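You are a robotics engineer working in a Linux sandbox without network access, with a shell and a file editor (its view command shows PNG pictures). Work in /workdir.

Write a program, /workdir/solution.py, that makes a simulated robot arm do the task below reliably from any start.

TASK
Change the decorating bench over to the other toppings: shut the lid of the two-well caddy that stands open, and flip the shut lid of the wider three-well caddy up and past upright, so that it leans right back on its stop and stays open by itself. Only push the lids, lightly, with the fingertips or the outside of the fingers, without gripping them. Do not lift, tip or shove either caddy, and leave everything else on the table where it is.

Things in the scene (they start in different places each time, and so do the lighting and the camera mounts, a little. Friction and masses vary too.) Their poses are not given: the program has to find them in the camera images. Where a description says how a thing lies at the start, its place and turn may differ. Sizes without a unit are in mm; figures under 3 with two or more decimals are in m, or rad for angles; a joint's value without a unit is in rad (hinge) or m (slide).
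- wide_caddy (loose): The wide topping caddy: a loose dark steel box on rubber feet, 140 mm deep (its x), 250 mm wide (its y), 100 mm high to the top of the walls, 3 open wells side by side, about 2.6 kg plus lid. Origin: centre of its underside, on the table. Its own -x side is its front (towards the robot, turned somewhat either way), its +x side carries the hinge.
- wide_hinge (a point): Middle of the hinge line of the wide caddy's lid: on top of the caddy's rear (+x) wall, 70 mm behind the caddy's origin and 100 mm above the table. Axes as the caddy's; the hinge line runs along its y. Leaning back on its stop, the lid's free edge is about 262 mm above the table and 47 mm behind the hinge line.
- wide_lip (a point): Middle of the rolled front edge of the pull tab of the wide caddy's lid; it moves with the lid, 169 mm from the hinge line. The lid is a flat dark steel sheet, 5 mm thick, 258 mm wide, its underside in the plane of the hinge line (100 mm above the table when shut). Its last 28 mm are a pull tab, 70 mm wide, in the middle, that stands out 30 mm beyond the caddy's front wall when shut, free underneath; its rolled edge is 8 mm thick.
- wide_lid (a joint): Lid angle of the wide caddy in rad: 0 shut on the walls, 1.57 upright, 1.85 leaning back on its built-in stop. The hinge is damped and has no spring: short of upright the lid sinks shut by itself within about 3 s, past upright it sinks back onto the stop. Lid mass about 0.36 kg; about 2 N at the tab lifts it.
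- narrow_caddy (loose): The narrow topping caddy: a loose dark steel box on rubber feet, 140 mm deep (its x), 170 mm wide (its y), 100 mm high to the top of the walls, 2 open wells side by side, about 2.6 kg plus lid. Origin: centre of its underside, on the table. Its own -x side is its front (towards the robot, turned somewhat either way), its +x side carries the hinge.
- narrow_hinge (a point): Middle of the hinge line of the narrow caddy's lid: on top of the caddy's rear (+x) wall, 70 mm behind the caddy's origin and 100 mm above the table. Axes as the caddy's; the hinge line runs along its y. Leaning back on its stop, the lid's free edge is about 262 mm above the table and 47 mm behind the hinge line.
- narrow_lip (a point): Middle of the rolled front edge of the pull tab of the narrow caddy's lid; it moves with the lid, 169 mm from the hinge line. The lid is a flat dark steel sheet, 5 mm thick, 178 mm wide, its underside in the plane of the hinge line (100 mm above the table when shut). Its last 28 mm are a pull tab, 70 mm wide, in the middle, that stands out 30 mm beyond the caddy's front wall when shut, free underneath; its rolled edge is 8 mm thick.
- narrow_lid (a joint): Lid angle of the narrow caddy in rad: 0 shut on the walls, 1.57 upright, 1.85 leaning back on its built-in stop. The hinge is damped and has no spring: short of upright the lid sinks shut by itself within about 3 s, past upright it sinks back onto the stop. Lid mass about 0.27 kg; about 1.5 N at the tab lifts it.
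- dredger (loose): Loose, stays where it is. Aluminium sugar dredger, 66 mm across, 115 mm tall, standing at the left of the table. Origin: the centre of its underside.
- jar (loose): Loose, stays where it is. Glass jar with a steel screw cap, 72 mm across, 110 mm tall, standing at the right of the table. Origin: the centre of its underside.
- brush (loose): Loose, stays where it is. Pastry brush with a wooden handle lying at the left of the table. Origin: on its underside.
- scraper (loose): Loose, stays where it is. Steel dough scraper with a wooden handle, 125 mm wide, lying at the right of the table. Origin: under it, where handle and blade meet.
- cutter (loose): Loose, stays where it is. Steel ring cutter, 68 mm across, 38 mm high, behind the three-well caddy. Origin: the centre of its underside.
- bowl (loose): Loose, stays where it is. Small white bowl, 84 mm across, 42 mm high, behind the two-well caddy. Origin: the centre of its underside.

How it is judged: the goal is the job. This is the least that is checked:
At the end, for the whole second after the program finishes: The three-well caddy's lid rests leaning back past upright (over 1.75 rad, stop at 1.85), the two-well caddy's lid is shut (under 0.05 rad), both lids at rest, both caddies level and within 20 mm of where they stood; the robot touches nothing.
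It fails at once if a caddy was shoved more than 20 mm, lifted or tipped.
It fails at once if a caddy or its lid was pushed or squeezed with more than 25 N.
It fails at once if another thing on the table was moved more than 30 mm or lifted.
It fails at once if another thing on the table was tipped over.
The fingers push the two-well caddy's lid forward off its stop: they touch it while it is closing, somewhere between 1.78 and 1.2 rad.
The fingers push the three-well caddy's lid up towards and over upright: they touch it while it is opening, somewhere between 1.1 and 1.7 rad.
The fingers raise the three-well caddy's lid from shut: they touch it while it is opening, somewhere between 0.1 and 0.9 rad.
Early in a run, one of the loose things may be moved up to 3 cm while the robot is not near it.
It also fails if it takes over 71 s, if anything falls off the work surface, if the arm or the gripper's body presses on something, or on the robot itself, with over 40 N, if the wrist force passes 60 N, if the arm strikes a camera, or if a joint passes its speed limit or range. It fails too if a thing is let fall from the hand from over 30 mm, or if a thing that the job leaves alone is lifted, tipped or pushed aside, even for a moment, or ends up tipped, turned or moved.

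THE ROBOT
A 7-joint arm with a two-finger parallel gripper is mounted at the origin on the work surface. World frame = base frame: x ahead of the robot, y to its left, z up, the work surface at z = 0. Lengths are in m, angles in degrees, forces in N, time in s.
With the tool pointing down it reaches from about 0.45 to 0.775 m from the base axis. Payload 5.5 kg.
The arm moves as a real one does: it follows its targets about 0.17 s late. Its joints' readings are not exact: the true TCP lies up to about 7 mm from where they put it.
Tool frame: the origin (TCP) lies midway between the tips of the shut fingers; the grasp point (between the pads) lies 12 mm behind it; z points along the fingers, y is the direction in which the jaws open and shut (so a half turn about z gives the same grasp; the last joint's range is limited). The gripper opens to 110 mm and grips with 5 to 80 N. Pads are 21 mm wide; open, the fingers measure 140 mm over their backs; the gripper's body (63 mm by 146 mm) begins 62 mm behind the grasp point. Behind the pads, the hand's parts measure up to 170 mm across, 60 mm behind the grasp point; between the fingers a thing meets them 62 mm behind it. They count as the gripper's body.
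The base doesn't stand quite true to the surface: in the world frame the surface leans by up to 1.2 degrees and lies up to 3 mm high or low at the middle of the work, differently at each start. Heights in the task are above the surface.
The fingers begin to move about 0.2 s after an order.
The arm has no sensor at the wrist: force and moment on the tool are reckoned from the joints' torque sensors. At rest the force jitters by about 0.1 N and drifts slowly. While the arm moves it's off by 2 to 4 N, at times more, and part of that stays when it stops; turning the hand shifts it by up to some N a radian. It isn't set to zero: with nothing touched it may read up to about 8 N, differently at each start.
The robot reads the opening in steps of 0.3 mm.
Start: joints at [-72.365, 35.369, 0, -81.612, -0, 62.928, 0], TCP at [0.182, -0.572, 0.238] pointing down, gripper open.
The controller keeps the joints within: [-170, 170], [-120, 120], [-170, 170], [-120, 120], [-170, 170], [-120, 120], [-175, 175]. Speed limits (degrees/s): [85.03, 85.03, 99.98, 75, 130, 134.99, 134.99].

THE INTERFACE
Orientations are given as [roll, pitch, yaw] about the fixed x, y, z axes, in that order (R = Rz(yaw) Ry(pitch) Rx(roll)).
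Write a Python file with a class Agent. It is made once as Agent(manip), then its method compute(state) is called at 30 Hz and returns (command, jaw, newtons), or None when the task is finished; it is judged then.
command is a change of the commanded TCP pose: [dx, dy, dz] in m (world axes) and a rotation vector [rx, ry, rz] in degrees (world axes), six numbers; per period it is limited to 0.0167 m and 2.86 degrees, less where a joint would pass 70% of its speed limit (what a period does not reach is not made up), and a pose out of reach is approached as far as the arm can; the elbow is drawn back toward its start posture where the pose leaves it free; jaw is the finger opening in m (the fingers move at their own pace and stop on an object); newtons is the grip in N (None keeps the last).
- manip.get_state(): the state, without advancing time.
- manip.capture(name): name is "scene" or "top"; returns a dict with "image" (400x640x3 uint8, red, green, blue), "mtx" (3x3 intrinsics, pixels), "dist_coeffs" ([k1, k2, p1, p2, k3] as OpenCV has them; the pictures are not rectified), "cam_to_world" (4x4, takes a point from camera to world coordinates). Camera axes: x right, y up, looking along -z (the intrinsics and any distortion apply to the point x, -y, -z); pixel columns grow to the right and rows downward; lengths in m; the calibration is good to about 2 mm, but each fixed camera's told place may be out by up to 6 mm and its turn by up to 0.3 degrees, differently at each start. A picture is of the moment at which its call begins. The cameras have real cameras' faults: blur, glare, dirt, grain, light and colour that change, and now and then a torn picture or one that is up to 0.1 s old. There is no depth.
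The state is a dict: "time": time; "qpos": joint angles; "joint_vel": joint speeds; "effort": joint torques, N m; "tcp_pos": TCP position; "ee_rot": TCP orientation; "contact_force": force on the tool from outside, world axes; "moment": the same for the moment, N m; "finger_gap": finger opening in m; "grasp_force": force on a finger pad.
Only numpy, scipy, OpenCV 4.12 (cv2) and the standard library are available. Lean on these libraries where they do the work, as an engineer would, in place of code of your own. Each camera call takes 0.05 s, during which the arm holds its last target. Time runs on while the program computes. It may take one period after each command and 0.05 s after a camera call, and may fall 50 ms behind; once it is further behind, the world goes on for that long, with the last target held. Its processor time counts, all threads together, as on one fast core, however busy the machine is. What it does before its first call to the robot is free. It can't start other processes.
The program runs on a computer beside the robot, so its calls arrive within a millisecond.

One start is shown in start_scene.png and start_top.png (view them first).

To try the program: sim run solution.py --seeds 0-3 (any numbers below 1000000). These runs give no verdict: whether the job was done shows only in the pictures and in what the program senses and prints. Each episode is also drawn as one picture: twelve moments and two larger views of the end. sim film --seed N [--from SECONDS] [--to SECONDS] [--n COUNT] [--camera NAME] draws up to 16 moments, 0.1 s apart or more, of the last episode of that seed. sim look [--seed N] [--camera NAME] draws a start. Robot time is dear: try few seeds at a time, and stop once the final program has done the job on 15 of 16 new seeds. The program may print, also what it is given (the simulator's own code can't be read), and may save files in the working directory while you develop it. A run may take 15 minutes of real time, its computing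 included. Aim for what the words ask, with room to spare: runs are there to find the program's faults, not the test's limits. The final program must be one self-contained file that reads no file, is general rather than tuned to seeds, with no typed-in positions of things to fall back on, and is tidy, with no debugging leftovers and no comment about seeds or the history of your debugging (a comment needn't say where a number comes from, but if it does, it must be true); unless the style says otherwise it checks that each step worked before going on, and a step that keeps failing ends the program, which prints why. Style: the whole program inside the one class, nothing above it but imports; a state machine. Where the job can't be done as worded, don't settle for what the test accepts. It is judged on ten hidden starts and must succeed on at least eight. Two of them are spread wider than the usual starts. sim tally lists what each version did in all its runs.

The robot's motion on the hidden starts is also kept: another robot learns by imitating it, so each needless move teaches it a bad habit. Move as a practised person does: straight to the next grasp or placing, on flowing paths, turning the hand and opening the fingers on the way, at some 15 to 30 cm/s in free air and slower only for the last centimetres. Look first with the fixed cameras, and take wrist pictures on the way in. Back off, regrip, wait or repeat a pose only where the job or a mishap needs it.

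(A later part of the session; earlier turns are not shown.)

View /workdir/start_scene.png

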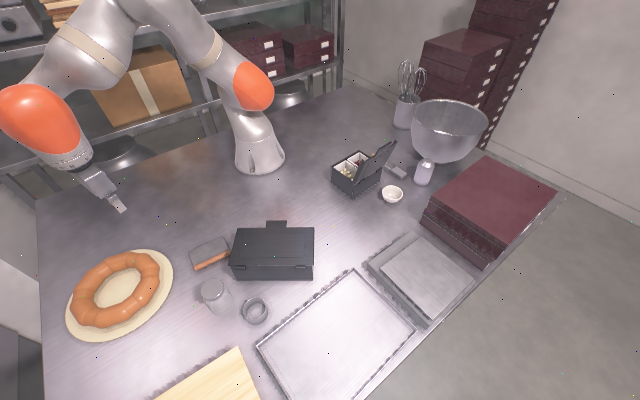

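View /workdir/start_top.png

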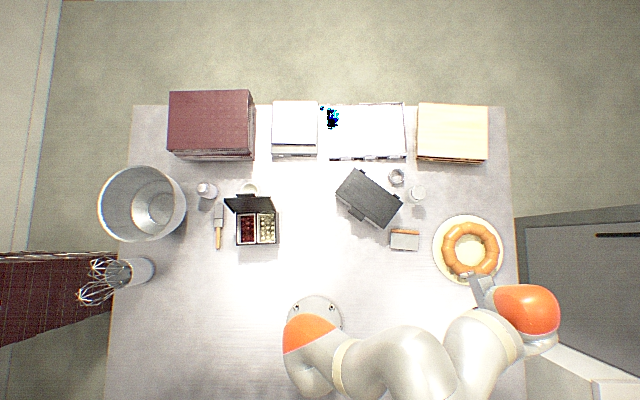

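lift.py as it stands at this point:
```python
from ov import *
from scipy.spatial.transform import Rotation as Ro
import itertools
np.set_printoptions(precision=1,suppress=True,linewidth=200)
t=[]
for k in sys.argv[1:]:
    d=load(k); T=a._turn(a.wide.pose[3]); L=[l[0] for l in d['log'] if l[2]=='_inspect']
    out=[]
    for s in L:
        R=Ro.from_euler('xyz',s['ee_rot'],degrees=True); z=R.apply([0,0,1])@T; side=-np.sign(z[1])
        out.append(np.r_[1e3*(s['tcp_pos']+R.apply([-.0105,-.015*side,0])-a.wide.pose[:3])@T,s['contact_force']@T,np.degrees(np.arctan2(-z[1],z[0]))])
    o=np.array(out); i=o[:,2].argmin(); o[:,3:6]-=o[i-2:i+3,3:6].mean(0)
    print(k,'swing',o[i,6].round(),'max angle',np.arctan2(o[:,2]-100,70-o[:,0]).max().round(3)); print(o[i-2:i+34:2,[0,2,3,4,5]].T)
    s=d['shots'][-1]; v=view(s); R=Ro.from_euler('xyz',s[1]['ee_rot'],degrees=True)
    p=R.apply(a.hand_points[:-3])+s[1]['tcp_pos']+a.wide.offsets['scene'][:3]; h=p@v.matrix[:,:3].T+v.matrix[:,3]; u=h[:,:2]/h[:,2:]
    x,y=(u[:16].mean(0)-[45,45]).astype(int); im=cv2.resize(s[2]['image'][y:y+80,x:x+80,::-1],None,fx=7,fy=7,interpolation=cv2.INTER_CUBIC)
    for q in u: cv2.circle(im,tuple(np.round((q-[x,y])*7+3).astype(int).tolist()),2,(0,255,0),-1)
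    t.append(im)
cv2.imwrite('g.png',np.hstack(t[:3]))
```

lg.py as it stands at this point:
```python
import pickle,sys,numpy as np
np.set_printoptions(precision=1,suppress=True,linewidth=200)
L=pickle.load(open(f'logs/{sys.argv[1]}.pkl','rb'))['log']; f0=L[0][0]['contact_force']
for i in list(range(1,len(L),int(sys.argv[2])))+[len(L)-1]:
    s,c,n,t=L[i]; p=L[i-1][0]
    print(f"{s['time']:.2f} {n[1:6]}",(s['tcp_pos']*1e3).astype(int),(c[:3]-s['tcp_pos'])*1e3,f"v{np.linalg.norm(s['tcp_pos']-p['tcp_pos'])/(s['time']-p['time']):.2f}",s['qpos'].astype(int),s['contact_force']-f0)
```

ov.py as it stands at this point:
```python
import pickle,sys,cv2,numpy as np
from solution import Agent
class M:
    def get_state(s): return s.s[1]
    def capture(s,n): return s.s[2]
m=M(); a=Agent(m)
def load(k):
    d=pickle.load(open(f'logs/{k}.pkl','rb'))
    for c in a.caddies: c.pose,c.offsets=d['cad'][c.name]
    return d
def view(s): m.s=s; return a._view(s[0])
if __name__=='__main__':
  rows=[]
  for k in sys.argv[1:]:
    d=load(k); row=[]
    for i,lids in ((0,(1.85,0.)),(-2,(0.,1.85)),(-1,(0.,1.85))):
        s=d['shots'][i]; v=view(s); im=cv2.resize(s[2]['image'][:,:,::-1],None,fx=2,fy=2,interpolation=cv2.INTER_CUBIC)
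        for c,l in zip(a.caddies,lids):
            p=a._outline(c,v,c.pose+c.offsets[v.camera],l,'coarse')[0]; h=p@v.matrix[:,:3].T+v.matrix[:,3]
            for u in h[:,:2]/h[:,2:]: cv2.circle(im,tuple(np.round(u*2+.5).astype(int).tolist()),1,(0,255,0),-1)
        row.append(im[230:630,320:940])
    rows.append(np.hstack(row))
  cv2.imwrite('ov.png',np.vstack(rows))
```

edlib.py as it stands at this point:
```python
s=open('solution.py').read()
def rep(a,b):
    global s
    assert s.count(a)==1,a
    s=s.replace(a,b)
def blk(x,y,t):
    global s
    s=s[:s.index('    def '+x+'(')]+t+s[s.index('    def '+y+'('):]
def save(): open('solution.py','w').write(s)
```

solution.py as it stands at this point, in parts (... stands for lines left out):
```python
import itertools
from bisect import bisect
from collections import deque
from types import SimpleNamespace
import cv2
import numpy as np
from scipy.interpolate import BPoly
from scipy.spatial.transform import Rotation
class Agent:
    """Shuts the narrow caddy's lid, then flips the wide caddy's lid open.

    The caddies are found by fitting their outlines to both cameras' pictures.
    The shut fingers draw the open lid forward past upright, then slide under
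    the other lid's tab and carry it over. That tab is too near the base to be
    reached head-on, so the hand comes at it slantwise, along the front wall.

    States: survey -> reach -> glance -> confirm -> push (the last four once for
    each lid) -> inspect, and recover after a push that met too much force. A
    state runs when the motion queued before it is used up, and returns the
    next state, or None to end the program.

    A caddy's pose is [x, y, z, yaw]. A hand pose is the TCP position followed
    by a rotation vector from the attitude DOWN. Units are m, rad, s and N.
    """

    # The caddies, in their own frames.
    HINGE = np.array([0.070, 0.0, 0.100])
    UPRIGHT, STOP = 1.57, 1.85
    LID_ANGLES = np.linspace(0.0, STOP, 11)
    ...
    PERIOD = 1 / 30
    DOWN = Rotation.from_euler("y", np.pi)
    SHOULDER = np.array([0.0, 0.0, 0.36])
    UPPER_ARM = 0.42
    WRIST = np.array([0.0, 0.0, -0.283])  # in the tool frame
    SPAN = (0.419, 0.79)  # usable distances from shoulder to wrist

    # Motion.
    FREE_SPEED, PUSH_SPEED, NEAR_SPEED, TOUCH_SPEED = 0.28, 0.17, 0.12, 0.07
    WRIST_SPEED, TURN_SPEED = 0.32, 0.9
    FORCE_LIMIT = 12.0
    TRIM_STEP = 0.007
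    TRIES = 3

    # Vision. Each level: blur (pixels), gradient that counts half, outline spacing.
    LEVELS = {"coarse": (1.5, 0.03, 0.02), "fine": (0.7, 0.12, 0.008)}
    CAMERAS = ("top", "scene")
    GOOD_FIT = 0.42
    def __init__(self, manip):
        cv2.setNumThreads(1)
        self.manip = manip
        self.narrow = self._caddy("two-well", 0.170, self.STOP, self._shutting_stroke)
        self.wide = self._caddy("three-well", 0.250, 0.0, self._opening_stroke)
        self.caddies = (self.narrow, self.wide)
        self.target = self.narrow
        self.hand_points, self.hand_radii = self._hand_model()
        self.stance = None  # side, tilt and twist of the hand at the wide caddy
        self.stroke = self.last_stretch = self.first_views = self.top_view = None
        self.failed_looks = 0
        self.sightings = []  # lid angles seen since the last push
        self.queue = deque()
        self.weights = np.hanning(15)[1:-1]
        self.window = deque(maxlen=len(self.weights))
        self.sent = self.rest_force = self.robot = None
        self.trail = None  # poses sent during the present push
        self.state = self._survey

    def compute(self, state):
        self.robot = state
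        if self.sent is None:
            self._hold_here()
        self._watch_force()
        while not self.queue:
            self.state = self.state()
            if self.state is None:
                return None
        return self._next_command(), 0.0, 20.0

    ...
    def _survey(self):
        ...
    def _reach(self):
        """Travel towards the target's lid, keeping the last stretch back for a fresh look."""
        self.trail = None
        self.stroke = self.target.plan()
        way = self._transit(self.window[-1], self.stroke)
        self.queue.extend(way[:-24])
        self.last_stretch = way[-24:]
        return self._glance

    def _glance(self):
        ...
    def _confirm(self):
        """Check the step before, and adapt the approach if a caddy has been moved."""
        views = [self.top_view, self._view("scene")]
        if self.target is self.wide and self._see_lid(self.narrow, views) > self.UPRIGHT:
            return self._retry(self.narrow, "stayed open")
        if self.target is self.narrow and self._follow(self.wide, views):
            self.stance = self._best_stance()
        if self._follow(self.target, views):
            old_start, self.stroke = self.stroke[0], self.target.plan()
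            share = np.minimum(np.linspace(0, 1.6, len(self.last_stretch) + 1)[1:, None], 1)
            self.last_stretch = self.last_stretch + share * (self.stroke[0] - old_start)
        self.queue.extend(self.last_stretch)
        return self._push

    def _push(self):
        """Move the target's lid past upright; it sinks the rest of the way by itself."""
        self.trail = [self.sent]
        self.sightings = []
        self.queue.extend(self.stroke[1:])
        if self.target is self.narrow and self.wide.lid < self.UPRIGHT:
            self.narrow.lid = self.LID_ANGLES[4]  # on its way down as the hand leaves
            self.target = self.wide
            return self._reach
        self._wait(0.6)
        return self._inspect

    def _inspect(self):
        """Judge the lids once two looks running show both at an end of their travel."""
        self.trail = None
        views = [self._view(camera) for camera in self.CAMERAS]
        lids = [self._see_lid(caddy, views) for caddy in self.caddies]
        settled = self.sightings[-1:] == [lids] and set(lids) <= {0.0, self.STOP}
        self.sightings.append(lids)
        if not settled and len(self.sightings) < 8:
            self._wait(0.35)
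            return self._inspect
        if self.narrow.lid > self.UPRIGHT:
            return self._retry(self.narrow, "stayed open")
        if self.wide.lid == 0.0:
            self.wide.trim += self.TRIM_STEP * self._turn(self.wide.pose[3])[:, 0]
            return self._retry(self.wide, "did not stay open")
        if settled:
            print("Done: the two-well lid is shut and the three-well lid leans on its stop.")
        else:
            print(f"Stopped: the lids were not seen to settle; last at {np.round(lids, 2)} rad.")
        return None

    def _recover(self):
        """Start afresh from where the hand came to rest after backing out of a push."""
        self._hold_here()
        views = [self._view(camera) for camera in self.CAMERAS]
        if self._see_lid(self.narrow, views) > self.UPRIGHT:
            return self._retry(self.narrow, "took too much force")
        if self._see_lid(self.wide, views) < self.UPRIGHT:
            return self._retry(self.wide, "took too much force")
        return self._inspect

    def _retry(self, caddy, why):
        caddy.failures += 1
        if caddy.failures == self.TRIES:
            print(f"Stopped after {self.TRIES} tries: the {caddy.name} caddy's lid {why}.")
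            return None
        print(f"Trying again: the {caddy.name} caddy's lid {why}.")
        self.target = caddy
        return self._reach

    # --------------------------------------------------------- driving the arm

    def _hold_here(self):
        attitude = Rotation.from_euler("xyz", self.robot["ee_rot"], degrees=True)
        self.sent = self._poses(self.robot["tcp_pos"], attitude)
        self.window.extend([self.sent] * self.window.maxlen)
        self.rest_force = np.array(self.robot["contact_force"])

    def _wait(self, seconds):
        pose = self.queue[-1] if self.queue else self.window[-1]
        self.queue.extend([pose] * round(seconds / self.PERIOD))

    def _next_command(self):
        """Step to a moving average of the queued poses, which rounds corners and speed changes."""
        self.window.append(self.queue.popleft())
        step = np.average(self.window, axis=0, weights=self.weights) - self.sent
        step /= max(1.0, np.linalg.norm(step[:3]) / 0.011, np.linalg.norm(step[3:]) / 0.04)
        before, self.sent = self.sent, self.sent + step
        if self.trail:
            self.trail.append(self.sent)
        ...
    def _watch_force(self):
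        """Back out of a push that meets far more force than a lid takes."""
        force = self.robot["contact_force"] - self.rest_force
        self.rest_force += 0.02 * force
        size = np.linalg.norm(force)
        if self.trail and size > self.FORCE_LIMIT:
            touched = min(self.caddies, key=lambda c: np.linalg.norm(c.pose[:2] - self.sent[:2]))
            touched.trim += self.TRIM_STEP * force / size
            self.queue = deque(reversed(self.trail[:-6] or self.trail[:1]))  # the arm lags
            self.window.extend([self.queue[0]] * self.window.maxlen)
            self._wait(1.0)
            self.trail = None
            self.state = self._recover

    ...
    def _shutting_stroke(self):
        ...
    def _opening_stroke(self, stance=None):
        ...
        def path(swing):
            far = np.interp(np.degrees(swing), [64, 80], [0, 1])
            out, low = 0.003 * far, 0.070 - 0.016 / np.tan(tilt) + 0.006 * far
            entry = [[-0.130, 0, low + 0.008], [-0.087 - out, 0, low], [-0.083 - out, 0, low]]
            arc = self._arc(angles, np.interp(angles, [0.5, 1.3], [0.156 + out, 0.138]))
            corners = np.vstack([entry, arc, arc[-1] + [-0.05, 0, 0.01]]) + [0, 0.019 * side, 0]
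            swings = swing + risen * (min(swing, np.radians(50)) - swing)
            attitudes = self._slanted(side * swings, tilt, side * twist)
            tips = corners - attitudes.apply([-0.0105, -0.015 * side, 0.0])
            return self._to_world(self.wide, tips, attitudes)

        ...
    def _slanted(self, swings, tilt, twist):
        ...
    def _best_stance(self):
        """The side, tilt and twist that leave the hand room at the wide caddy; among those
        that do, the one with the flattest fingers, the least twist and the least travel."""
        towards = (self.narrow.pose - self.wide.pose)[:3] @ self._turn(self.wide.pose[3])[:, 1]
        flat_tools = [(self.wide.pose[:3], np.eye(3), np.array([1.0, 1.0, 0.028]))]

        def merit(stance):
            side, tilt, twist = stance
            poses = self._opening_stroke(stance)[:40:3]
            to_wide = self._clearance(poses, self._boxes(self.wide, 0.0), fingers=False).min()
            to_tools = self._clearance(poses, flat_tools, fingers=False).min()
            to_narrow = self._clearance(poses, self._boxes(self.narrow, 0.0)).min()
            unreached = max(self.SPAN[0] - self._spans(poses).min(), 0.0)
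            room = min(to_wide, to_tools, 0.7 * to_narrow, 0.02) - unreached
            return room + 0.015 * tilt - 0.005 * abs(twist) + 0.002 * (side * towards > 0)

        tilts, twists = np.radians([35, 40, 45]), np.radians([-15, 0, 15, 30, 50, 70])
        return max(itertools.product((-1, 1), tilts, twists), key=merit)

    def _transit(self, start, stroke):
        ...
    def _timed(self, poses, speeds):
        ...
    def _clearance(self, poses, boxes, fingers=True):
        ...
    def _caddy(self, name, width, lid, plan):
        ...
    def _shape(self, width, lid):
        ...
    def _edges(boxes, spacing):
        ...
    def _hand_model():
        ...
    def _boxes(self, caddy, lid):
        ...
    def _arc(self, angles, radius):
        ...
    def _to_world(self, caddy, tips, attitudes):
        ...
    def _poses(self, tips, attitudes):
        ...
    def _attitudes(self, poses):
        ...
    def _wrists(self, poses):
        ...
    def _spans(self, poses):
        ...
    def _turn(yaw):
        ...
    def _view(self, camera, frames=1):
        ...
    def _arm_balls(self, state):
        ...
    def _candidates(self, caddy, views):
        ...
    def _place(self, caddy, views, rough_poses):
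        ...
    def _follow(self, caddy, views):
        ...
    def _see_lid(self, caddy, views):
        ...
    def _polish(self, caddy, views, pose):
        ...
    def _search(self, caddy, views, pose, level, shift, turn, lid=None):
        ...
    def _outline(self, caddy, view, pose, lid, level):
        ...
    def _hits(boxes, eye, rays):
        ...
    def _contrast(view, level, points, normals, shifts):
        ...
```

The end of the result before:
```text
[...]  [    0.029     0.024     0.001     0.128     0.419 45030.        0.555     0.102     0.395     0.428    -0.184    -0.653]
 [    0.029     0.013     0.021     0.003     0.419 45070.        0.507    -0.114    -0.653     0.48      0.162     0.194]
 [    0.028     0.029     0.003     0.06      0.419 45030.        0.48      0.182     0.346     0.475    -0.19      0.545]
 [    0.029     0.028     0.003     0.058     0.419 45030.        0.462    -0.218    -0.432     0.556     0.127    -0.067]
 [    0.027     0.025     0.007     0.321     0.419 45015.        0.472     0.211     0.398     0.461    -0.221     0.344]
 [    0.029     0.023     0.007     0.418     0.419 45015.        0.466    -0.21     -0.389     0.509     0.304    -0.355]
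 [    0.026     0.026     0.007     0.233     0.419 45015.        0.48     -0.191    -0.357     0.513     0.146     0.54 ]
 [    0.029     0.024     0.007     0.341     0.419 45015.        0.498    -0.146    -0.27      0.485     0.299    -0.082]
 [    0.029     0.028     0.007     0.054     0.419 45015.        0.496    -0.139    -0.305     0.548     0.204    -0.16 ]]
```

```bash
cd /workdir; cat solution.py tail.py > dev.py; sim run dev.py --seeds 3,5,6,7 | grep -v ' lid t'; python3 lift.py 3389092 3517455 3975821 3256069
```

```text
seed 3: ran (14.55 s, 0.42 s of it while the program computed)
  peaks (forces smoothed over 0.04 s; joint_speed as a share of its limit): {'wrist_N': 3.96, 'joint_speed': 0.51}
  printed:
    [0.402 0.263 0.    0.122] [ 0.516 -0.264  0.    -0.284] (-1, np.float64(0.6981317007977318), np.float64(0.0))
    4.0 follow three-well 0.79 False [0. 0. 0. 0.]
    4.0 follow two-well 0.54 False [0. 0. 0. 0.]
    8.0 follow three-well 0.82 False [0. 0. 0. 0.]
    Done: the two-well lid is shut and the three-well lid leans on its stop.
    log 3389092
seed 5: ran (14.42 s, 0.42 s of it while the program computed)
  peaks (forces smoothed over 0.04 s; joint_speed as a share of its limit): {'wrist_N': 4.45, 'joint_speed': 0.48}
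  printed:
    [ 0.432  0.335  0.001 -0.454] [ 0.483 -0.201 -0.001 -0.367] (-1, np.float64(0.7853981633974483), np.float64(0.2617993877991494))
    3.8 follow three-well 0.78 False [0. 0. 0. 0.]
    3.8 follow two-well 0.64 False [0. 0. 0. 0.]
    8.0 follow three-well 0.77 False [0. 0. 0. 0.]
    Done: the two-well lid is shut and the three-well lid leans on its stop.
    log 3517455
seed 6: ran (14.67 s, 0.47 s of it while the program computed)
  peaks (forces smoothed over 0.04 s; joint_speed as a share of its limit): {'wrist_N': 4.37, 'joint_speed': 0.54}
  printed:
    [ 0.529  0.19  -0.     0.266] [ 0.518 -0.283  0.    -0.035] (-1, np.float64(0.7853981633974483), np.float64(-0.2617993877991494))
    4.2 follow three-well 0.75 False [0. 0. 0. 0.]
    4.2 follow two-well 0.65 False [0. 0. 0. 0.]
    8.2 follow three-well 0.82 False [0. 0. 0. 0.]
    Done: the two-well lid is shut and the three-well lid leans on its stop.
    log 3975821
seed 7: ran (13.3 s, 0.4 s of it while the program computed)
  peaks (forces smoothed over 0.04 s; joint_speed as a share of its limit): {'wrist_N': 4.8, 'joint_speed': 0.49}
  printed:
    [0.509 0.184 0.002 0.096] [ 0.536 -0.115  0.002 -0.41 ] (1, np.float64(0.6981317007977318), np.float64(0.8726646259971648))
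    4.0 follow three-well 0.77 False [0. 0. 0. 0.]
    4.0 follow two-well 0.74 False [0. 0. 0. 0.]
    6.8 follow three-well 0.74 False [0. 0. 0. 0.]
    Done: the two-well lid is shut and the three-well lid leans on its stop.
    log 3256069
seed 3 drawn, picture: /workdir/pics/film_33_3.png
seed 5 drawn, picture: /workdir/pics/film_33_5.png
seed 6 drawn, picture: /workdir/pics/film_33_6.png
seed 7 drawn, picture: /workdir/pics/film_33_7.png
4 run
3389092 swing -47.0 max angle 1.707
[[-95.6 -90.7 -87.3 -85.4 -84.5 -84.2 -84.2 -84.4 -84.6 -84.8 -85.1 -85.3 -85.5 -85.6 -85.6 -85.2 -84.6 -83.6]
 [ 53.   52.7  53.5  55.6  58.8  62.8  67.1  71.6  76.2  80.8  85.4  90.1  94.8  99.7 104.8 110.4 116.6 123.6]
 [  0.3  -0.1  -0.   -0.1   0.9  -0.1   0.9   1.6   1.8   1.2   1.3   1.4   0.7   0.4   0.6  -0.   -0.7  -0.5]
 [ -0.5   0.5  -0.2  -0.5  -0.    0.3  -0.6  -1.   -0.8  -1.4  -1.8  -1.6  -0.8  -0.8  -0.5  -1.4   0.3  -0.1]
 [  1.2  -0.1  -0.8  -0.3   0.1  -0.4  -2.5  -1.1  -2.5  -2.4  -1.7  -0.9  -2.3  -1.8  -1.9  -2.7  -2.8  -3.7]]
3517455 swing -77.0 max angle 1.707
[[-99.3 -94.1 -90.3 -88.1 -87.1 -86.8 -86.8 -86.9 -87.2 -87.5 -87.7 -87.9 -87.9 -87.8 -87.3 -86.6 -85.3 -83.5]
 [ 61.3  60.7  61.2  63.   66.   69.7  74.   78.4  83.   87.5  92.2  96.9 101.8 107.  112.8 119.2 126.5 134.7]
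 [  0.4   0.   -0.2  -0.6   0.   -0.1  -0.6   1.    0.9   1.9   1.    2.4   1.9   1.7   2.3   1.3   0.9   2. ]
 [  0.2   0.4  -0.9  -0.    0.1  -0.5   0.5   1.2   0.5   0.   -0.9  -1.   -1.1  -0.8  -0.5  -1.6  -1.8  -1.8]
 [  0.2   0.4  -0.1  -0.8  -1.7  -1.3  -1.1  -2.5  -3.4  -2.9  -2.5  -3.6  -4.1  -3.7  -4.8  -3.6  -4.8  -4.7]]
3975821 swing -34.0 max angle 1.707
[[-95.7 -90.7 -87.3 -85.3 -84.5 -84.2 -84.2 -84.4 -84.6 -84.9 -85.2 -85.5 -85.6 -85.6 -85.4 -84.9 -84.  -82.7]
 [ 56.   55.7  56.5  58.7  61.8  65.7  70.1  74.5  79.1  83.7  88.3  93.   97.7 102.7 108.  113.9 120.6 128.1]
 [  0.4  -0.7   0.1  -0.   -1.    0.2  -0.4  -0.8  -0.6  -0.4  -0.9  -0.8  -0.6   0.2  -1.5  -1.8  -0.1  -1. ]
 [  0.2   0.    0.4   0.4   0.5   0.3   0.8   0.8   1.1   1.5   1.8   0.2  -0.4   0.2  -0.2  -0.2   1.4   0.7]
 [ -0.3  -0.    0.6   0.2   0.1  -0.9  -0.7  -0.4  -1.2  -2.4  -1.8  -1.5  -1.9  -2.7  -2.7  -2.5  -2.8  -3.1]]
3256069 swing 60.0 max angle 1.707
[[-95.7 -90.7 -87.3 -85.4 -84.5 -84.1 -84.2 -84.3 -84.6 -84.8 -85.1 -85.3 -85.5 -85.6 -85.5 -85.2 -84.6 -83.5]
 [ 53.   52.7  53.6  55.7  58.9  62.8  67.1  71.6  76.2  80.8  85.5  90.1  94.8  99.7 104.8 110.3 116.6 123.6]
 [ -0.1   1.   -0.9  -0.4   0.1   0.5  -0.3   0.3   0.8   0.4  -0.7   0.2  -0.6  -0.   -0.7  -1.5  -1.2  -0.6]
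 [ -0.1   0.1  -0.5  -0.9  -0.3   0.2   0.4   0.2  -0.2  -0.2   0.1   0.9   1.6   1.1   1.1   1.6   0.6  -0.1]
 [  0.4  -0.5  -0.3  -1.   -1.1   0.7   0.1  -2.   -0.8  -1.8  -1.9  -2.2  -2.9  -2.9  -2.3  -2.3  -3.3  -2.2]]
```

```bash
cd /workdir
mk(){ cat solution.py tail.py > $1.py; cat >> $1.py <<E
Dev = Agent
class Agent(Dev):
    def __init__(s, m):
        Dev.__init__(s, m)
        $2
E
}
mk fA "pass
        cap = s.manip.capture
        def warped(n):
            c = dict(cap(n))
            if len(s.manip.shots) <= 6:
                P = np.array(c['mtx']) @ np.diag([1,-1,-1]) @ np.linalg.inv(c['cam_to_world'])[:3]
                H = np.c_[P[:, :2], P[:, 2]*.1 + P[:, 3]]
                c['image'] = cv2.warpPerspective(np.array(c['image']), H @ np.array([[1,0,-.024],[0,1,.015],[0,0,1]]) @ np.linalg.inv(H), (640,400))
            return c
        s.manip.capture = warped"
mk fB "s.wide.trim += [-0.020, 0, 0]"
mk fC "s.wide.trim += [0.021, 0, 0]"
mk fD "s.narrow.trim += [0, 0, 0.05]"
for p in "fA 6" "fB 4" "fC 4" "fD 2"; do set -- $p; echo "== $1"; sim run $1.py --seeds $2 | cut -c1-150; done
```

```text
== fA
seed 6: ran (14.83 s, 0.57 s of it while the program computed)
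  peaks (forces smoothed over 0.04 s; joint_speed as a share of its limit): {'wrist_N': 4.34, 'joint_speed': 0.54}
  printed:
    [ 0.506  0.205 -0.     0.262] [ 0.494 -0.268  0.001 -0.035] (-1, np.float64(0.7853981633974483), np.float64(-0.2617993877991494))
    4.2 follow three-well 0.12 True [ 0.024 -0.015  0.     0.   ]
    4.2 follow two-well 0.20 True [ 0.023 -0.015  0.     0.   ]
    8.3 lid two-well 0.00 [58 45 30 32 33 33 35 34 29 28 29]
    8.3 follow three-well 0.82 False [0. 0. 0. 0.]
    13.0 lid two-well 0.00 [59 45 31 31 33 33 35 34 30 28 30]
    13.0 lid three-well 1.85 [22 25 24 26 27 29 29 31 36 39 59]
    13.4 lid two-well 0.00 [59 45 30 32 33 33 35 34 29 28 29]
    13.4 lid three-well 1.85 [27 27 27 29 29 31 31 33 36 38 59]
    Done: the two-well lid is shut and the three-well lid leans on its stop.
    log 3975821
seed 6 drawn, picture: /workdir/pics/film_34_6.png
1 run
== fB
seed 4: ran (23.97 s, 0.43 s of it while the program computed)
  peaks (forces smoothed over 0.04 s; joint_speed as a share of its limit): {'wrist_N': 12.59, 'joint_speed': 0.54}
  printed:
    [ 0.454 -0.208  0.002 -0.428] [ 0.495  0.235  0.    -0.009] (1, np.float64(0.7853981633974483), np.float64(-0.2617993877991494))
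    2.5 follow three-well 0.68 False [0. 0. 0. 0.]
    2.5 follow two-well 0.83 False [0. 0. 0. 0.]
    6.5 lid two-well 0.00 [58 51 46 41 36 36 38 39 34 34 31]
    6.5 follow three-well 0.68 False [0. 0. 0. 0.]
    11.2 lid two-well 0.00 [58 51 45 40 35 35 37 39 34 34 30]
    11.2 lid three-well 0.00 [49 38 30 32 31 32 29 29 20 21 20]
    11.6 lid two-well 0.00 [58 51 45 41 36 36 37 39 34 34 31]
    11.6 lid three-well 0.00 [49 38 30 32 31 32 30 29 21 21 21]
    Trying again: the three-well caddy's lid did not stay open.
    12.5 lid two-well 0.00 [58 51 45 41 36 36 37 39 34 33 30]
    12.5 follow three-well 0.69 False [0. 0. 0. 0.]
    17.6 lid two-well 0.00 [59 52 46 41 36 36 38 39 34 34 31]
    17.6 lid three-well 0.00 [48 39 32 29 28 30 27 27 20 22 24]
    Trying again: the three-well caddy's lid took too much force.
    17.6 lid two-well 0.00 [59 52 46 41 36 36 38 39 34 34 31]
    17.6 follow three-well 0.67 False [0. 0. 0. 0.]
    22.1 lid two-well 0.00 [59 52 45 41 36 36 37 39 34 34 31]
    22.1 lid three-well 0.00 [48 37 30 31 31 32 29 29 20 21 20]
    22.6 lid two-well 0.00 [58 51 45 41 36 36 37 39 34 33 31]
    22.6 lid three-well 0.00 [48 38 30 32 31 32 29 29 20 21 20]
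    Stopped after 3 tries: the three-well caddy's lid did not stay open.
    log 3582782
seed 4 drawn, picture: /workdir/pics/film_35_4.png
1 run
== fC
seed 4: ran (16.7 s, 0.43 s of it while the program computed)
  peaks (forces smoothed over 0.04 s; joint_speed as a share of its limit): {'wrist_N': 13.32, 'joint_speed': 0.51}
  printed:
    [ 0.454 -0.208  0.002 -0.428] [ 0.495  0.235  0.    -0.009] (1, np.float64(0.7853981633974483), np.float64(0.0))
    2.5 follow three-well 0.68 False [0. 0. 0. 0.]
    2.5 follow two-well 0.83 False [0. 0. 0. 0.]
    6.5 lid two-well 0.00 [58 51 45 40 35 35 37 38 34 33 30]
    6.5 follow three-well 0.68 False [0. 0. 0. 0.]
    9.5 lid two-well 0.00 [59 52 45 41 36 36 37 39 34 34 31]
    9.5 lid three-well 0.00 [48 40 33 30 29 31 28 30 21 23 24]
    Trying again: the three-well caddy's lid took too much force.
    10.2 lid two-well 0.00 [58 51 45 41 36 36 38 39 34 33 30]
    10.2 follow three-well 0.68 False [0. 0. 0. 0.]
    14.9 lid two-well 0.00 [59 52 45 41 36 36 37 39 34 34 31]
    14.9 lid three-well 1.85 [23 23 21 22 21 25 24 27 21 21 33]
    15.3 lid two-well 0.00 [58 51 45 41 36 36 37 39 34 33 30]
    15.3 lid three-well 1.85 [24 23 21 22 22 25 24 28 21 21 33]
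    Done: the two-well lid is shut and the three-well lid leans on its stop.
    log 3582782
seed 4 drawn, picture: /workdir/pics/film_36_4.png
1 run
== fD
seed 2: ran (20.87 s, 0.47 s of it while the program computed)
  peaks (forces smoothed over 0.04 s; joint_speed as a share of its limit): {'wrist_N': 4.18, 'joint_speed': 0.69}
  printed:
    [ 0.499 -0.16   0.002 -0.589] [ 0.489  0.261  0.001 -0.083] (1, np.float64(0.7853981633974483), np.float64(-0.2617993877991494))
    2.6 follow three-well 0.66 False [0. 0. 0. 0.]
    2.6 follow two-well 0.71 False [0. 0. 0. 0.]
    6.6 lid two-well 1.85 [30 30 30 30 27 26 30 30 38 44 57]
    Trying again: the two-well caddy's lid stayed open.
    9.1 follow three-well 0.68 False [0. 0. 0. 0.]
    9.1 follow two-well 0.69 False [0. 0. 0. 0.]
    13.1 lid two-well 1.85 [28 30 30 30 27 26 30 31 39 44 57]
    Trying again: the two-well caddy's lid stayed open.
    15.5 follow three-well 0.68 False [0. 0. 0. 0.]
    15.5 follow two-well 0.70 False [0. 0. 0. 0.]
    19.5 lid two-well 1.85 [29 30 30 30 27 26 30 31 38 43 56]
    Stopped after 3 tries: the two-well caddy's lid stayed open.
    log 3479628
seed 2 drawn, picture: /workdir/pics/film_37_2.png
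1 run
```

```bash
cd /workdir; cp logs/3582782.pkl logs/fC.pkl; python3 lg.py fC 2 | awk '$1>7.5 && $1<8.8'; python3 lg.py fC 3 | awk '$1>11 && $1<12.6'; sed -i 's/-0.020, 0, 0/-0.013, 0, 0/' fB.py; sim run fB.py --seeds 4 | grep -v follow | cut -c1-130; python3 lg.py 3582782 2 | awk '$1>8.0 && $1<10.2'; python3 ov.py fC 3582782
```

View /workdir/ov.png

```text
7.57 inspe [398 265  46] [19.2 -0.2 -3.9] v0.11 [  60   50   -2 -111  -69   47  111] [1.1 0.4 0.5]
7.63 inspe [405 265  44] [16.  -0.2 -1.8] v0.11 [  59   50   -2 -111  -69   46  111] [ 1.7 -0.1 -0. ]
7.70 inspe [412 265  43] [11.6 -0.2  1.1] v0.09 [  59   51   -3 -110  -69   46  110] [2.1 0.8 0.2]
7.77 inspe [417 265  43] [ 7.1 -0.   4.7] v0.07 [  59   51   -3 -110  -69   45  109] [ 3.6  1.2 -0.3]
7.83 recov [420 265  43] [ 0.  -0.1 -1.3] v0.03 [  59   51   -3 -109  -69   45  109] [-7.8  1.9 -8.6]
7.90 recov [421 265  45] [-1.6 -0.3 -2.8] v0.03 [  59   51   -4 -109  -68   45  108] [-5.6  3.  -6. ]
7.97 recov [421 265  44] [-1.9 -0.2 -2.1] v0.03 [  59   51   -4 -109  -68   45  108] [-6.9  3.4 -3.5]
8.03 recov [420 265  43] [-3.3 -0.  -1. ] v0.01 [  60   51   -4 -109  -68   45  109] [3.1 2.  0.3]
8.10 recov [419 265  43] [-6.3  0.1  0.1] v0.02 [  60   51   -5 -109  -68   44  109] [3.  1.3 0.4]
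8.17 recov [418 265  42] [-10.5   0.2   1.2] v0.03 [  60   51   -5 -110  -67   44  109] [ 4.5  1.3 -0.2]
8.23 recov [415 265  43] [-14.6   0.2   2.4] v0.05 [  61   51   -5 -110  -67   44  109] [5.  1.9 0.6]
8.30 recov [411 265  43] [-17.4   0.1   3.7] v0.07 [  62   51   -6 -110  -67   44  109] [3.5 1.5 1.3]
8.37 recov [406 265  44] [-18.3   0.1   5.6] v0.09 [  62   51   -6 -111  -66   44  109] [ 4.5  1.1 -0.2]
8.43 recov [399 265  46] [-17.3  -0.1   8.2] v0.10 [  63   50   -6 -111  -66   44  110] [3.6 1.7 0.2]
8.50 recov [393 265  48] [-14.8  -0.4  11.6] v0.10 [  64   50   -6 -112  -66   44  110] [ 2.9  1.  -0.2]
8.57 recov [387 265  51] [-11.5  -0.7  14.4] v0.10 [  64   49   -6 -113  -65   44  110] [ 2.8  0.3 -0.8]
8.63 recov [382 265  56] [-8.1 -0.9 15.1] v0.10 [  65   48   -6 -113  -65   45  110] [ 2.6 -0.7  0.1]
8.70 recov [379 265  61] [-5.2 -0.9 13. ] v0.09 [  65   47   -6 -114  -64   45  110] [2.3 0.6 0.4]
8.77 recov [376 264  66] [-3.  -0.7  9.1] v0.08 [  66   47   -6 -114  -63   45  109] [2.7 0.8 0.8]
11.07 inspe [374 266  55] [ 13.7  -0.2 -12.9] v0.11 [  70   49  -10 -114  -61   42  108] [1.3 0.5 0.4]
11.17 inspe [380 266  47] [19.1 -0.3 -7.5] v0.10 [  70   50  -11 -113  -61   41  109] [0.9 1.7 1.2]
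11.27 inspe [390 266  42] [19.9 -0.4 -4.7] v0.11 [  69   51  -12 -112  -61   40  108] [1.5 1.1 0.8]
11.37 inspe [400 266  40] [15.9 -0.3 -1.9] v0.11 [  68   52  -12 -111  -62   40  107] [1.3 1.6 2. ]
11.47 inspe [409 266  38] [ 9.2 -0.1  2.9] v0.08 [  67   52  -12 -110  -62   39  107] [2.6 0.1 1.4]
11.57 inspe [415 266  39] [ 3.6 -0.   8.1] v0.05 [  67   52  -13 -110  -62   39  106] [ 2.2  0.9 -0.5]
11.67 inspe [417 266  42] [ 0.7  0.  11.4] v0.05 [  67   52  -13 -109  -61   39  105] [ 3.   1.3 -1.2]
11.77 inspe [418 266  48] [-0.4  0.1 12.8] v0.06 [  67   51  -13 -110  -61   40  104] [ 3.   1.  -0.4]
11.87 inspe [418 266  55] [-0.7 -0.  13.2] v0.07 [  67   50  -13 -110  -60   40  104] [ 2.9  0.5 -0.8]
11.97 inspe [418 266  61] [-0.8 -0.1 13.3] v0.07 [  67   49  -13 -110  -60   40  103] [ 1.5  1.7 -0.5]
12.07 inspe [417 266  68] [-0.7 -0.1 13.5] v0.07 [  67   48  -13 -110  -60   41  102] [ 3.6  1.4 -2.2]
12.17 inspe [417 266  75] [-0.2 -0.1 14.1] v0.07 [  67   47  -13 -111  -59   41  101] [ 4.3  2.9 -2.2]
12.27 inspe [417 266  83] [ 0.7 -0.3 15.7] v0.07 [  67   46  -13 -111  -59   42  100] [ 4.9  2.4 -2.7]
12.37 inspe [417 266  90] [ 1.9 -0.3 18.4] v0.08 [  67   45  -13 -111  -58   42   99] [ 5.3  3.7 -1.6]
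12.47 inspe [418 266 100] [ 4.  -0.3 22.1] v0.10 [  67   44  -13 -111  -58   43   98] [ 5.3  3.  -3.6]
12.57 inspe [420 266 111] [ 7.  -0.4 25.7] v0.12 [  67   43  -13 -111  -57   43   96] [ 3.7  3.  -3.5]
seed 4: ran (24.0 s, 0.43 s of it while the program computed)
  peaks (forces smoothed over 0.04 s; joint_speed as a share of its limit): {'wrist_N': 12.77, 'joint_speed': 0.51}
  printed:
    [ 0.454 -0.208  0.002 -0.428] [ 0.495  0.235  0.    -0.009] (1, np.float64(0.7853981633974483), np.float64(-0.2617993877991494
    6.6 lid two-well 0.00 [58 51 45 40 35 35 37 39 34 33 30]
    11.7 lid two-well 0.00 [59 52 46 41 36 36 38 39 34 34 31]
    11.7 lid three-well 0.00 [48 39 32 29 28 30 27 28 20 22 24]
    Trying again: the three-well caddy's lid took too much force.
    11.7 lid two-well 0.00 [58 52 46 41 36 36 38 39 34 34 31]
    16.2 lid two-well 0.00 [58 51 45 41 36 36 37 39 34 34 31]
    16.2 lid three-well 0.00 [48 38 30 32 31 32 29 29 20 21 21]
    16.6 lid two-well 0.00 [58 51 45 40 36 35 37 39 34 33 30]
    16.6 lid three-well 0.00 [48 38 30 32 31 32 29 29 20 21 20]
    Trying again: the three-well caddy's lid did not stay open.
    17.5 lid two-well 0.00 [59 51 45 41 36 36 37 39 34 34 31]
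    22.6 lid two-well 0.00 [58 51 46 41 36 36 38 39 34 34 31]
    22.6 lid three-well 0.00 [48 39 32 29 28 30 27 27 20 23 24]
    Stopped after 3 tries: the three-well caddy's lid took too much force.
    log 3582782
seed 4 drawn, picture: /workdir/pics/film_38_4.png
1 run
8.03 inspe [391 268  47] [ 1.5  0.  10.6] v0.04 [  64   50   -6 -112  -65   44  125] [ 2.2  1.7 -1. ]
8.10 inspe [392 268  50] [ 0.2  0.  12.1] v0.05 [  64   50   -6 -112  -65   44  124] [ 1.7  0.5 -1. ]
8.17 inspe [393 268  54] [-0.4  0.  12.8] v0.06 [  64   49   -6 -112  -64   44  124] [ 3.   0.8 -1.4]
8.23 inspe [393 268  58] [-0.6 -0.  13.1] v0.07 [  64   48   -6 -112  -64   44  123] [ 2.9  1.5 -0.4]
8.30 inspe [392 268  63] [-0.8 -0.  13.2] v0.07 [  65   48   -7 -112  -63   45  122] [1.4 1.3 0.4]
8.37 inspe [392 268  67] [-0.8  0.  13.3] v0.07 [  65   47   -7 -112  -63   45  122] [ 2.7  0.9 -0.9]
8.43 inspe [392 268  72] [-0.8 -0.  13.4] v0.07 [  65   46   -7 -113  -63   45  121] [ 2.4  1.4 -0.5]
8.50 inspe [392 268  77] [-0.5 -0.  13.6] v0.07 [  65   46   -7 -113  -62   45  121] [ 1.9  0.8 -0.6]
8.57 inspe [391 268  81] [-0.2 -0.  14. ] v0.07 [  65   45   -7 -113  -62   45  120] [ 2.2  0.1 -1. ]
8.63 inspe [391 268  86] [ 0.4 -0.1 14.9] v0.07 [  65   45   -7 -113  -61   45  119] [ 2.1 -1.  -0.2]
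8.70 inspe [391 268  91] [ 1.1 -0.1 16.4] v0.08 [  65   44   -8 -113  -61   46  119] [ 2.1  0.2 -0.3]
8.77 inspe [391 268  96] [ 2.1 -0.1 18.5] v0.08 [  65   43   -8 -113  -60   46  118] [ 1.4  0.6 -2.1]
8.83 inspe [392 268 102] [ 3.4 -0.2 20.9] v0.09 [  66   42   -8 -113  -60   46  117] [-0.8 -1.3 -2.7]
8.90 inspe [393 268 109] [ 5.1 -0.1 23.4] v0.10 [  65   41   -8 -113  -59   47  116] [-2.9  0.2 -0.6]
8.97 inspe [394 268 116] [ 7.3 -0.1 25.9] v0.12 [  65   41   -8 -113  -59   47  115] [-9.1 -0.7 -1.6]
9.03 recov [396 268 125] [-0.5 -0.1 -3.7] v0.13 [  65   39   -8 -113  -58   48  113] [-11.6  -1.   -0.4]
9.10 recov [398 268 131] [ -4.3  -0.3 -16.6] v0.07 [  65   39   -8 -113  -58   48  113] [-3.   0.1  8.2]
9.17 recov [397 268 127] [ -3.7  -0.3 -14.2] v0.10 [  65   39   -8 -113  -58   47  113] [-1.1  0.9  2.5]
9.23 recov [395 268 120] [ -2.4  -0.2 -11.4] v0.09 [  66   40   -9 -113  -58   47  114] [2.4 0.8 0.2]
9.30 recov [394 268 116] [ -1.9  -0.1 -11.9] v0.06 [  66   41   -9 -113  -58   47  114] [ 1.2 -0.1 -0.1]
9.37 recov [393 268 112] [ -1.7  -0.1 -13.7] v0.06 [  67   41   -9 -113  -58   46  115] [1.5 0.6 1. ]
9.43 recov [393 268 108] [ -1.3  -0.  -14.8] v0.07 [  67   42   -9 -113  -58   46  115] [1.5 0.7 1.4]
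9.50 recov [392 268 103] [ -0.8  -0.1 -15. ] v0.08 [  67   42  -10 -113  -59   45  116] [1.5 0.4 0.6]
9.57 recov [392 268  98] [ -0.3  -0.1 -14.6] v0.08 [  67   43  -10 -113  -59   45  117] [ 1.9 -0.9  0.8]
9.63 recov [391 268  92] [  0.1  -0.1 -14.1] v0.08 [  67   44  -10 -113  -59   44  117] [3.1 0.  0.4]
9.70 recov [391 268  87] [  0.4  -0.1 -13.8] v0.07 [  68   45  -10 -113  -59   44  118] [ 1.9 -0.   1.2]
9.77 recov [391 268  83] [  0.7  -0.1 -13.6] v0.07 [  68   45  -11 -113  -59   43  118] [2.  0.6 1.2]
9.83 recov [392 268  78] [  0.8  -0.1 -13.5] v0.07 [  68   46  -11 -113  -59   43  119] [2.8 0.3 1.4]
9.90 recov [392 268  73] [  0.8  -0.1 -13.4] v0.07 [  68   47  -11 -113  -60   43  119] [1.3 0.5 2.1]
9.97 recov [392 268  68] [  0.8  -0.1 -13.2] v0.07 [  68   47  -11 -112  -60   42  120] [3.4 0.  1.5]
10.03 recov [392 268  64] [  0.4  -0.  -12.7] v0.07 [  69   48  -11 -112  -60   42  120] [1.2 1.1 1.2]
10.10 recov [393 268  59] [ -0.4  -0.  -11.6] v0.07 [  69   49  -12 -112  -60   41  121] [2.4 1.2 1.2]
10.17 recov [393 268  55] [-2.1 -0.  -9.7] v0.06 [  69   49  -12 -112  -60   41  121] [2.2 0.4 2.3]
```

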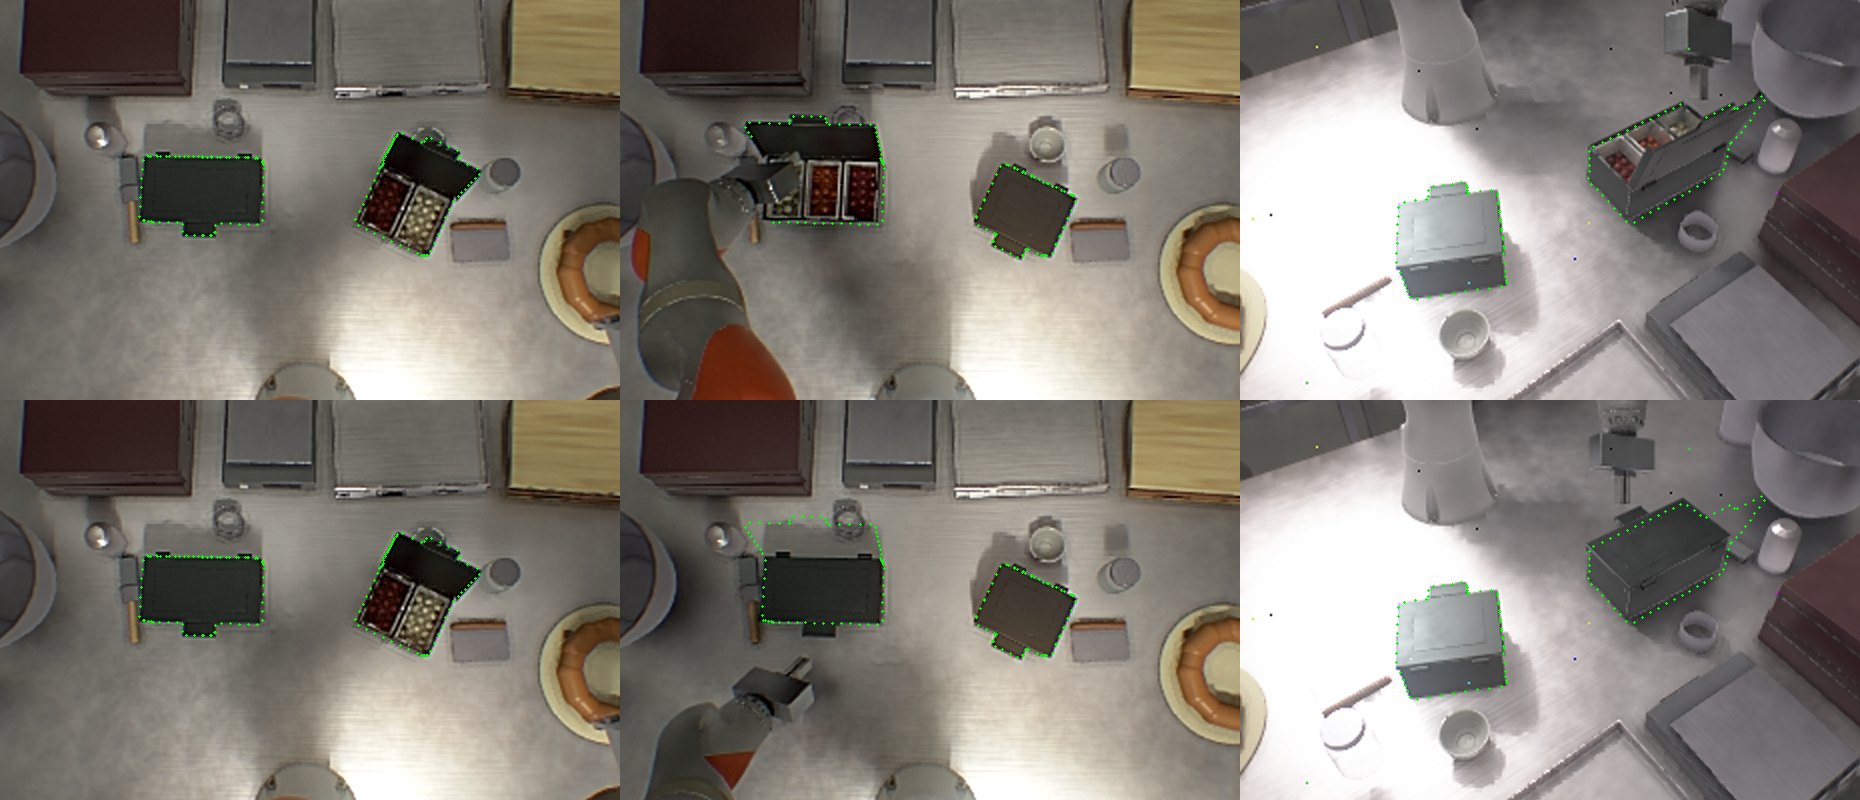

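```bash
cd /workdir; cat > ed.py <<'E'
from edlib import *
blk('_push','_inspect','''    def _push(self):
        """Move the target's lid past upright; it sinks the rest of the way by itself."""
        self.trail = [self.sent]
        self.sightings = []
        self.queue.extend(self.stroke[1:])
        return self._leave

    def _leave(self):
        """Go on to the wide caddy if it is still to be opened, or else let the lids settle."""
        self.trail = None
        if self.target is self.narrow and self.wide.lid < self.UPRIGHT:
            self.narrow.lid = self.LID_ANGLES[4]  # on its way down as the hand leaves
            self.target = self.wide
            return self._reach
        self._wait(0.6)
        return self._inspect

''')
rep('''look."""
        self.trail = None
''','''look."""
''')
rep('''travel."""
        self.trail = None
''','''travel."""
''')
rep('''> self.UPRIGHT:
            return self._retry(self.narrow, "stayed open")
        if self.target''','''> self.UPRIGHT:
            return self._retry(self.narrow, "stayed open", self._deeper(self.narrow))
        if self.target''')
rep('''"stayed open")
        if self.wide.lid == 0.0:
            self.wide.trim += self.TRIM_STEP * self._turn(self.wide.pose[3])[:, 0]
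            return self._retry(self.wide, "did not stay open")''','''"stayed open", self._deeper(self.narrow))
        if self.wide.lid == 0.0:
            return self._retry(self.wide, "did not stay open", self._deeper(self.wide))''')
blk('_recover','_hold_here','''    def _recover(self):
        """After backing out of a push, go on if the lid went over all the same, or else re-aim.

        A snag below the tabs' height means that the hand was too close to something;
        one higher up, that the fingertips caught only the very edge of the lid.
        """
        self._hold_here()
        views = [self._view(camera) for camera in self.CAMERAS]
        is_open = self._see_lid(self.target, views) > self.UPRIGHT
        if is_open == (self.target is self.wide):
            return self._leave
        height, force = self.snag
        away = np.r_[force[:2], max(force[2], 0.0)] / np.linalg.norm(force)
        low = height - self.target.pose[2] < 0.085
        return self._retry(self.target, "resisted", away if low else self._deeper(self.target))

    def _retry(self, caddy, why, direction):
        """Have another go at a lid with the aim shifted in a direction, or give up."""
        caddy.failures += 1
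        if caddy.failures == self.TRIES:
            print(f"Stopped after {self.TRIES} tries: the {caddy.name} caddy's lid {why}.")
            return None
        print(f"Trying again: the {caddy.name} caddy's lid {why}.")
        caddy.trim += self.TRIM_STEP * direction
        self.target = caddy
        return self._reach

    def _deeper(self, caddy):
        """The direction that gives the fingers more overlap with a caddy's tab."""
        return self._turn(caddy.pose[3]) @ ([1, 0, 0] if caddy is self.wide else [0, 0, -1])

    # --------------------------------------------------------- driving the arm

''')
rep('''        size = np.linalg.norm(force)
        if self.trail and size > self.FORCE_LIMIT:
            touched = min(self.caddies, key=lambda c: np.linalg.norm(c.pose[:2] - self.sent[:2]))
            touched.trim += self.TRIM_STEP * force / size
''','''        if self.trail and np.linalg.norm(force) > self.FORCE_LIMIT:
            self.snag = self.robot["tcp_pos"][2], force
''')
rep('''present push
''','''present push
        self.snag = None  # height and force at which a push was broken off
''')
rep('''    States: survey -> reach -> glance -> confirm -> push (the last four once for
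    each lid) -> inspect, and recover after a push that met too much force. A
    state runs when the motion queued before it is used up, and returns the
    next state, or None to end the program.''','''    States: survey, then reach -> glance -> confirm -> push -> leave for each
    lid, then inspect; recover follows a push that met too much force. A state
    runs when the motion queued before it is used up, and returns the next
    state, or None to end the program.''')
rep('[-0.087 - out, 0, low], [-0.083 - out','[-0.086 - out, 0, low], [-0.081 - out')
rep('0.156 + out','0.154 + out'); rep('0.003 * far','0.004 * far'); rep('TRIM_STEP = 0.007','TRIM_STEP = 0.009')
rep('0.070 - 0.016 /','0.069 - 0.016 /')
save()
E
python3 ed.py
mk(){ cat solution.py tail.py > $1.py; cat >> $1.py <<E
Dev = Agent
class Agent(Dev):
    def __init__(s, m):
        Dev.__init__(s, m)
        $2
E
}
mk fB "s.wide.trim += [-0.024, 0, 0]"
mk fC "s.wide.trim += [0.02, 0, 0]; s.narrow.trim += [0, 0, 0.036]"
for p in "fB 4" "fC 2"; do set -- $p; echo "== $1"; sim run $1.py --seeds $2 | grep -v -e follow -e ' lid t[wh]'| cut -c1-150; done
```

```text
== fB
seed 4: ran (24.13 s, 0.43 s of it while the program computed)
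  peaks (forces smoothed over 0.04 s; joint_speed as a share of its limit): {'wrist_N': 12.52, 'joint_speed': 0.55}
  printed:
    [ 0.454 -0.208  0.002 -0.428] [ 0.495  0.235  0.    -0.009] (1, np.float64(0.7853981633974483), np.float64(-0.2617993877991494))
    Trying again: the three-well caddy's lid did not stay open.
    Trying again: the three-well caddy's lid resisted.
    Done: the two-well lid is shut and the three-well lid leans on its stop.
    log 3582782
seed 4 drawn, picture: /workdir/pics/film_39_4.png
1 run
== fC
seed 2: ran (23.1 s, 0.47 s of it while the program computed)
  peaks (forces smoothed over 0.04 s; joint_speed as a share of its limit): {'wrist_N': 23.3, 'joint_speed': 0.67}
  printed:
    [ 0.499 -0.16   0.002 -0.589] [ 0.489  0.261  0.001 -0.083] (1, np.float64(0.7853981633974483), np.float64(0.0))
    Trying again: the two-well caddy's lid stayed open.
    Trying again: the three-well caddy's lid resisted.
    Done: the two-well lid is shut and the three-well lid leans on its stop.
    log 3479628
seed 2 drawn, picture: /workdir/pics/film_40_2.png
1 run
```

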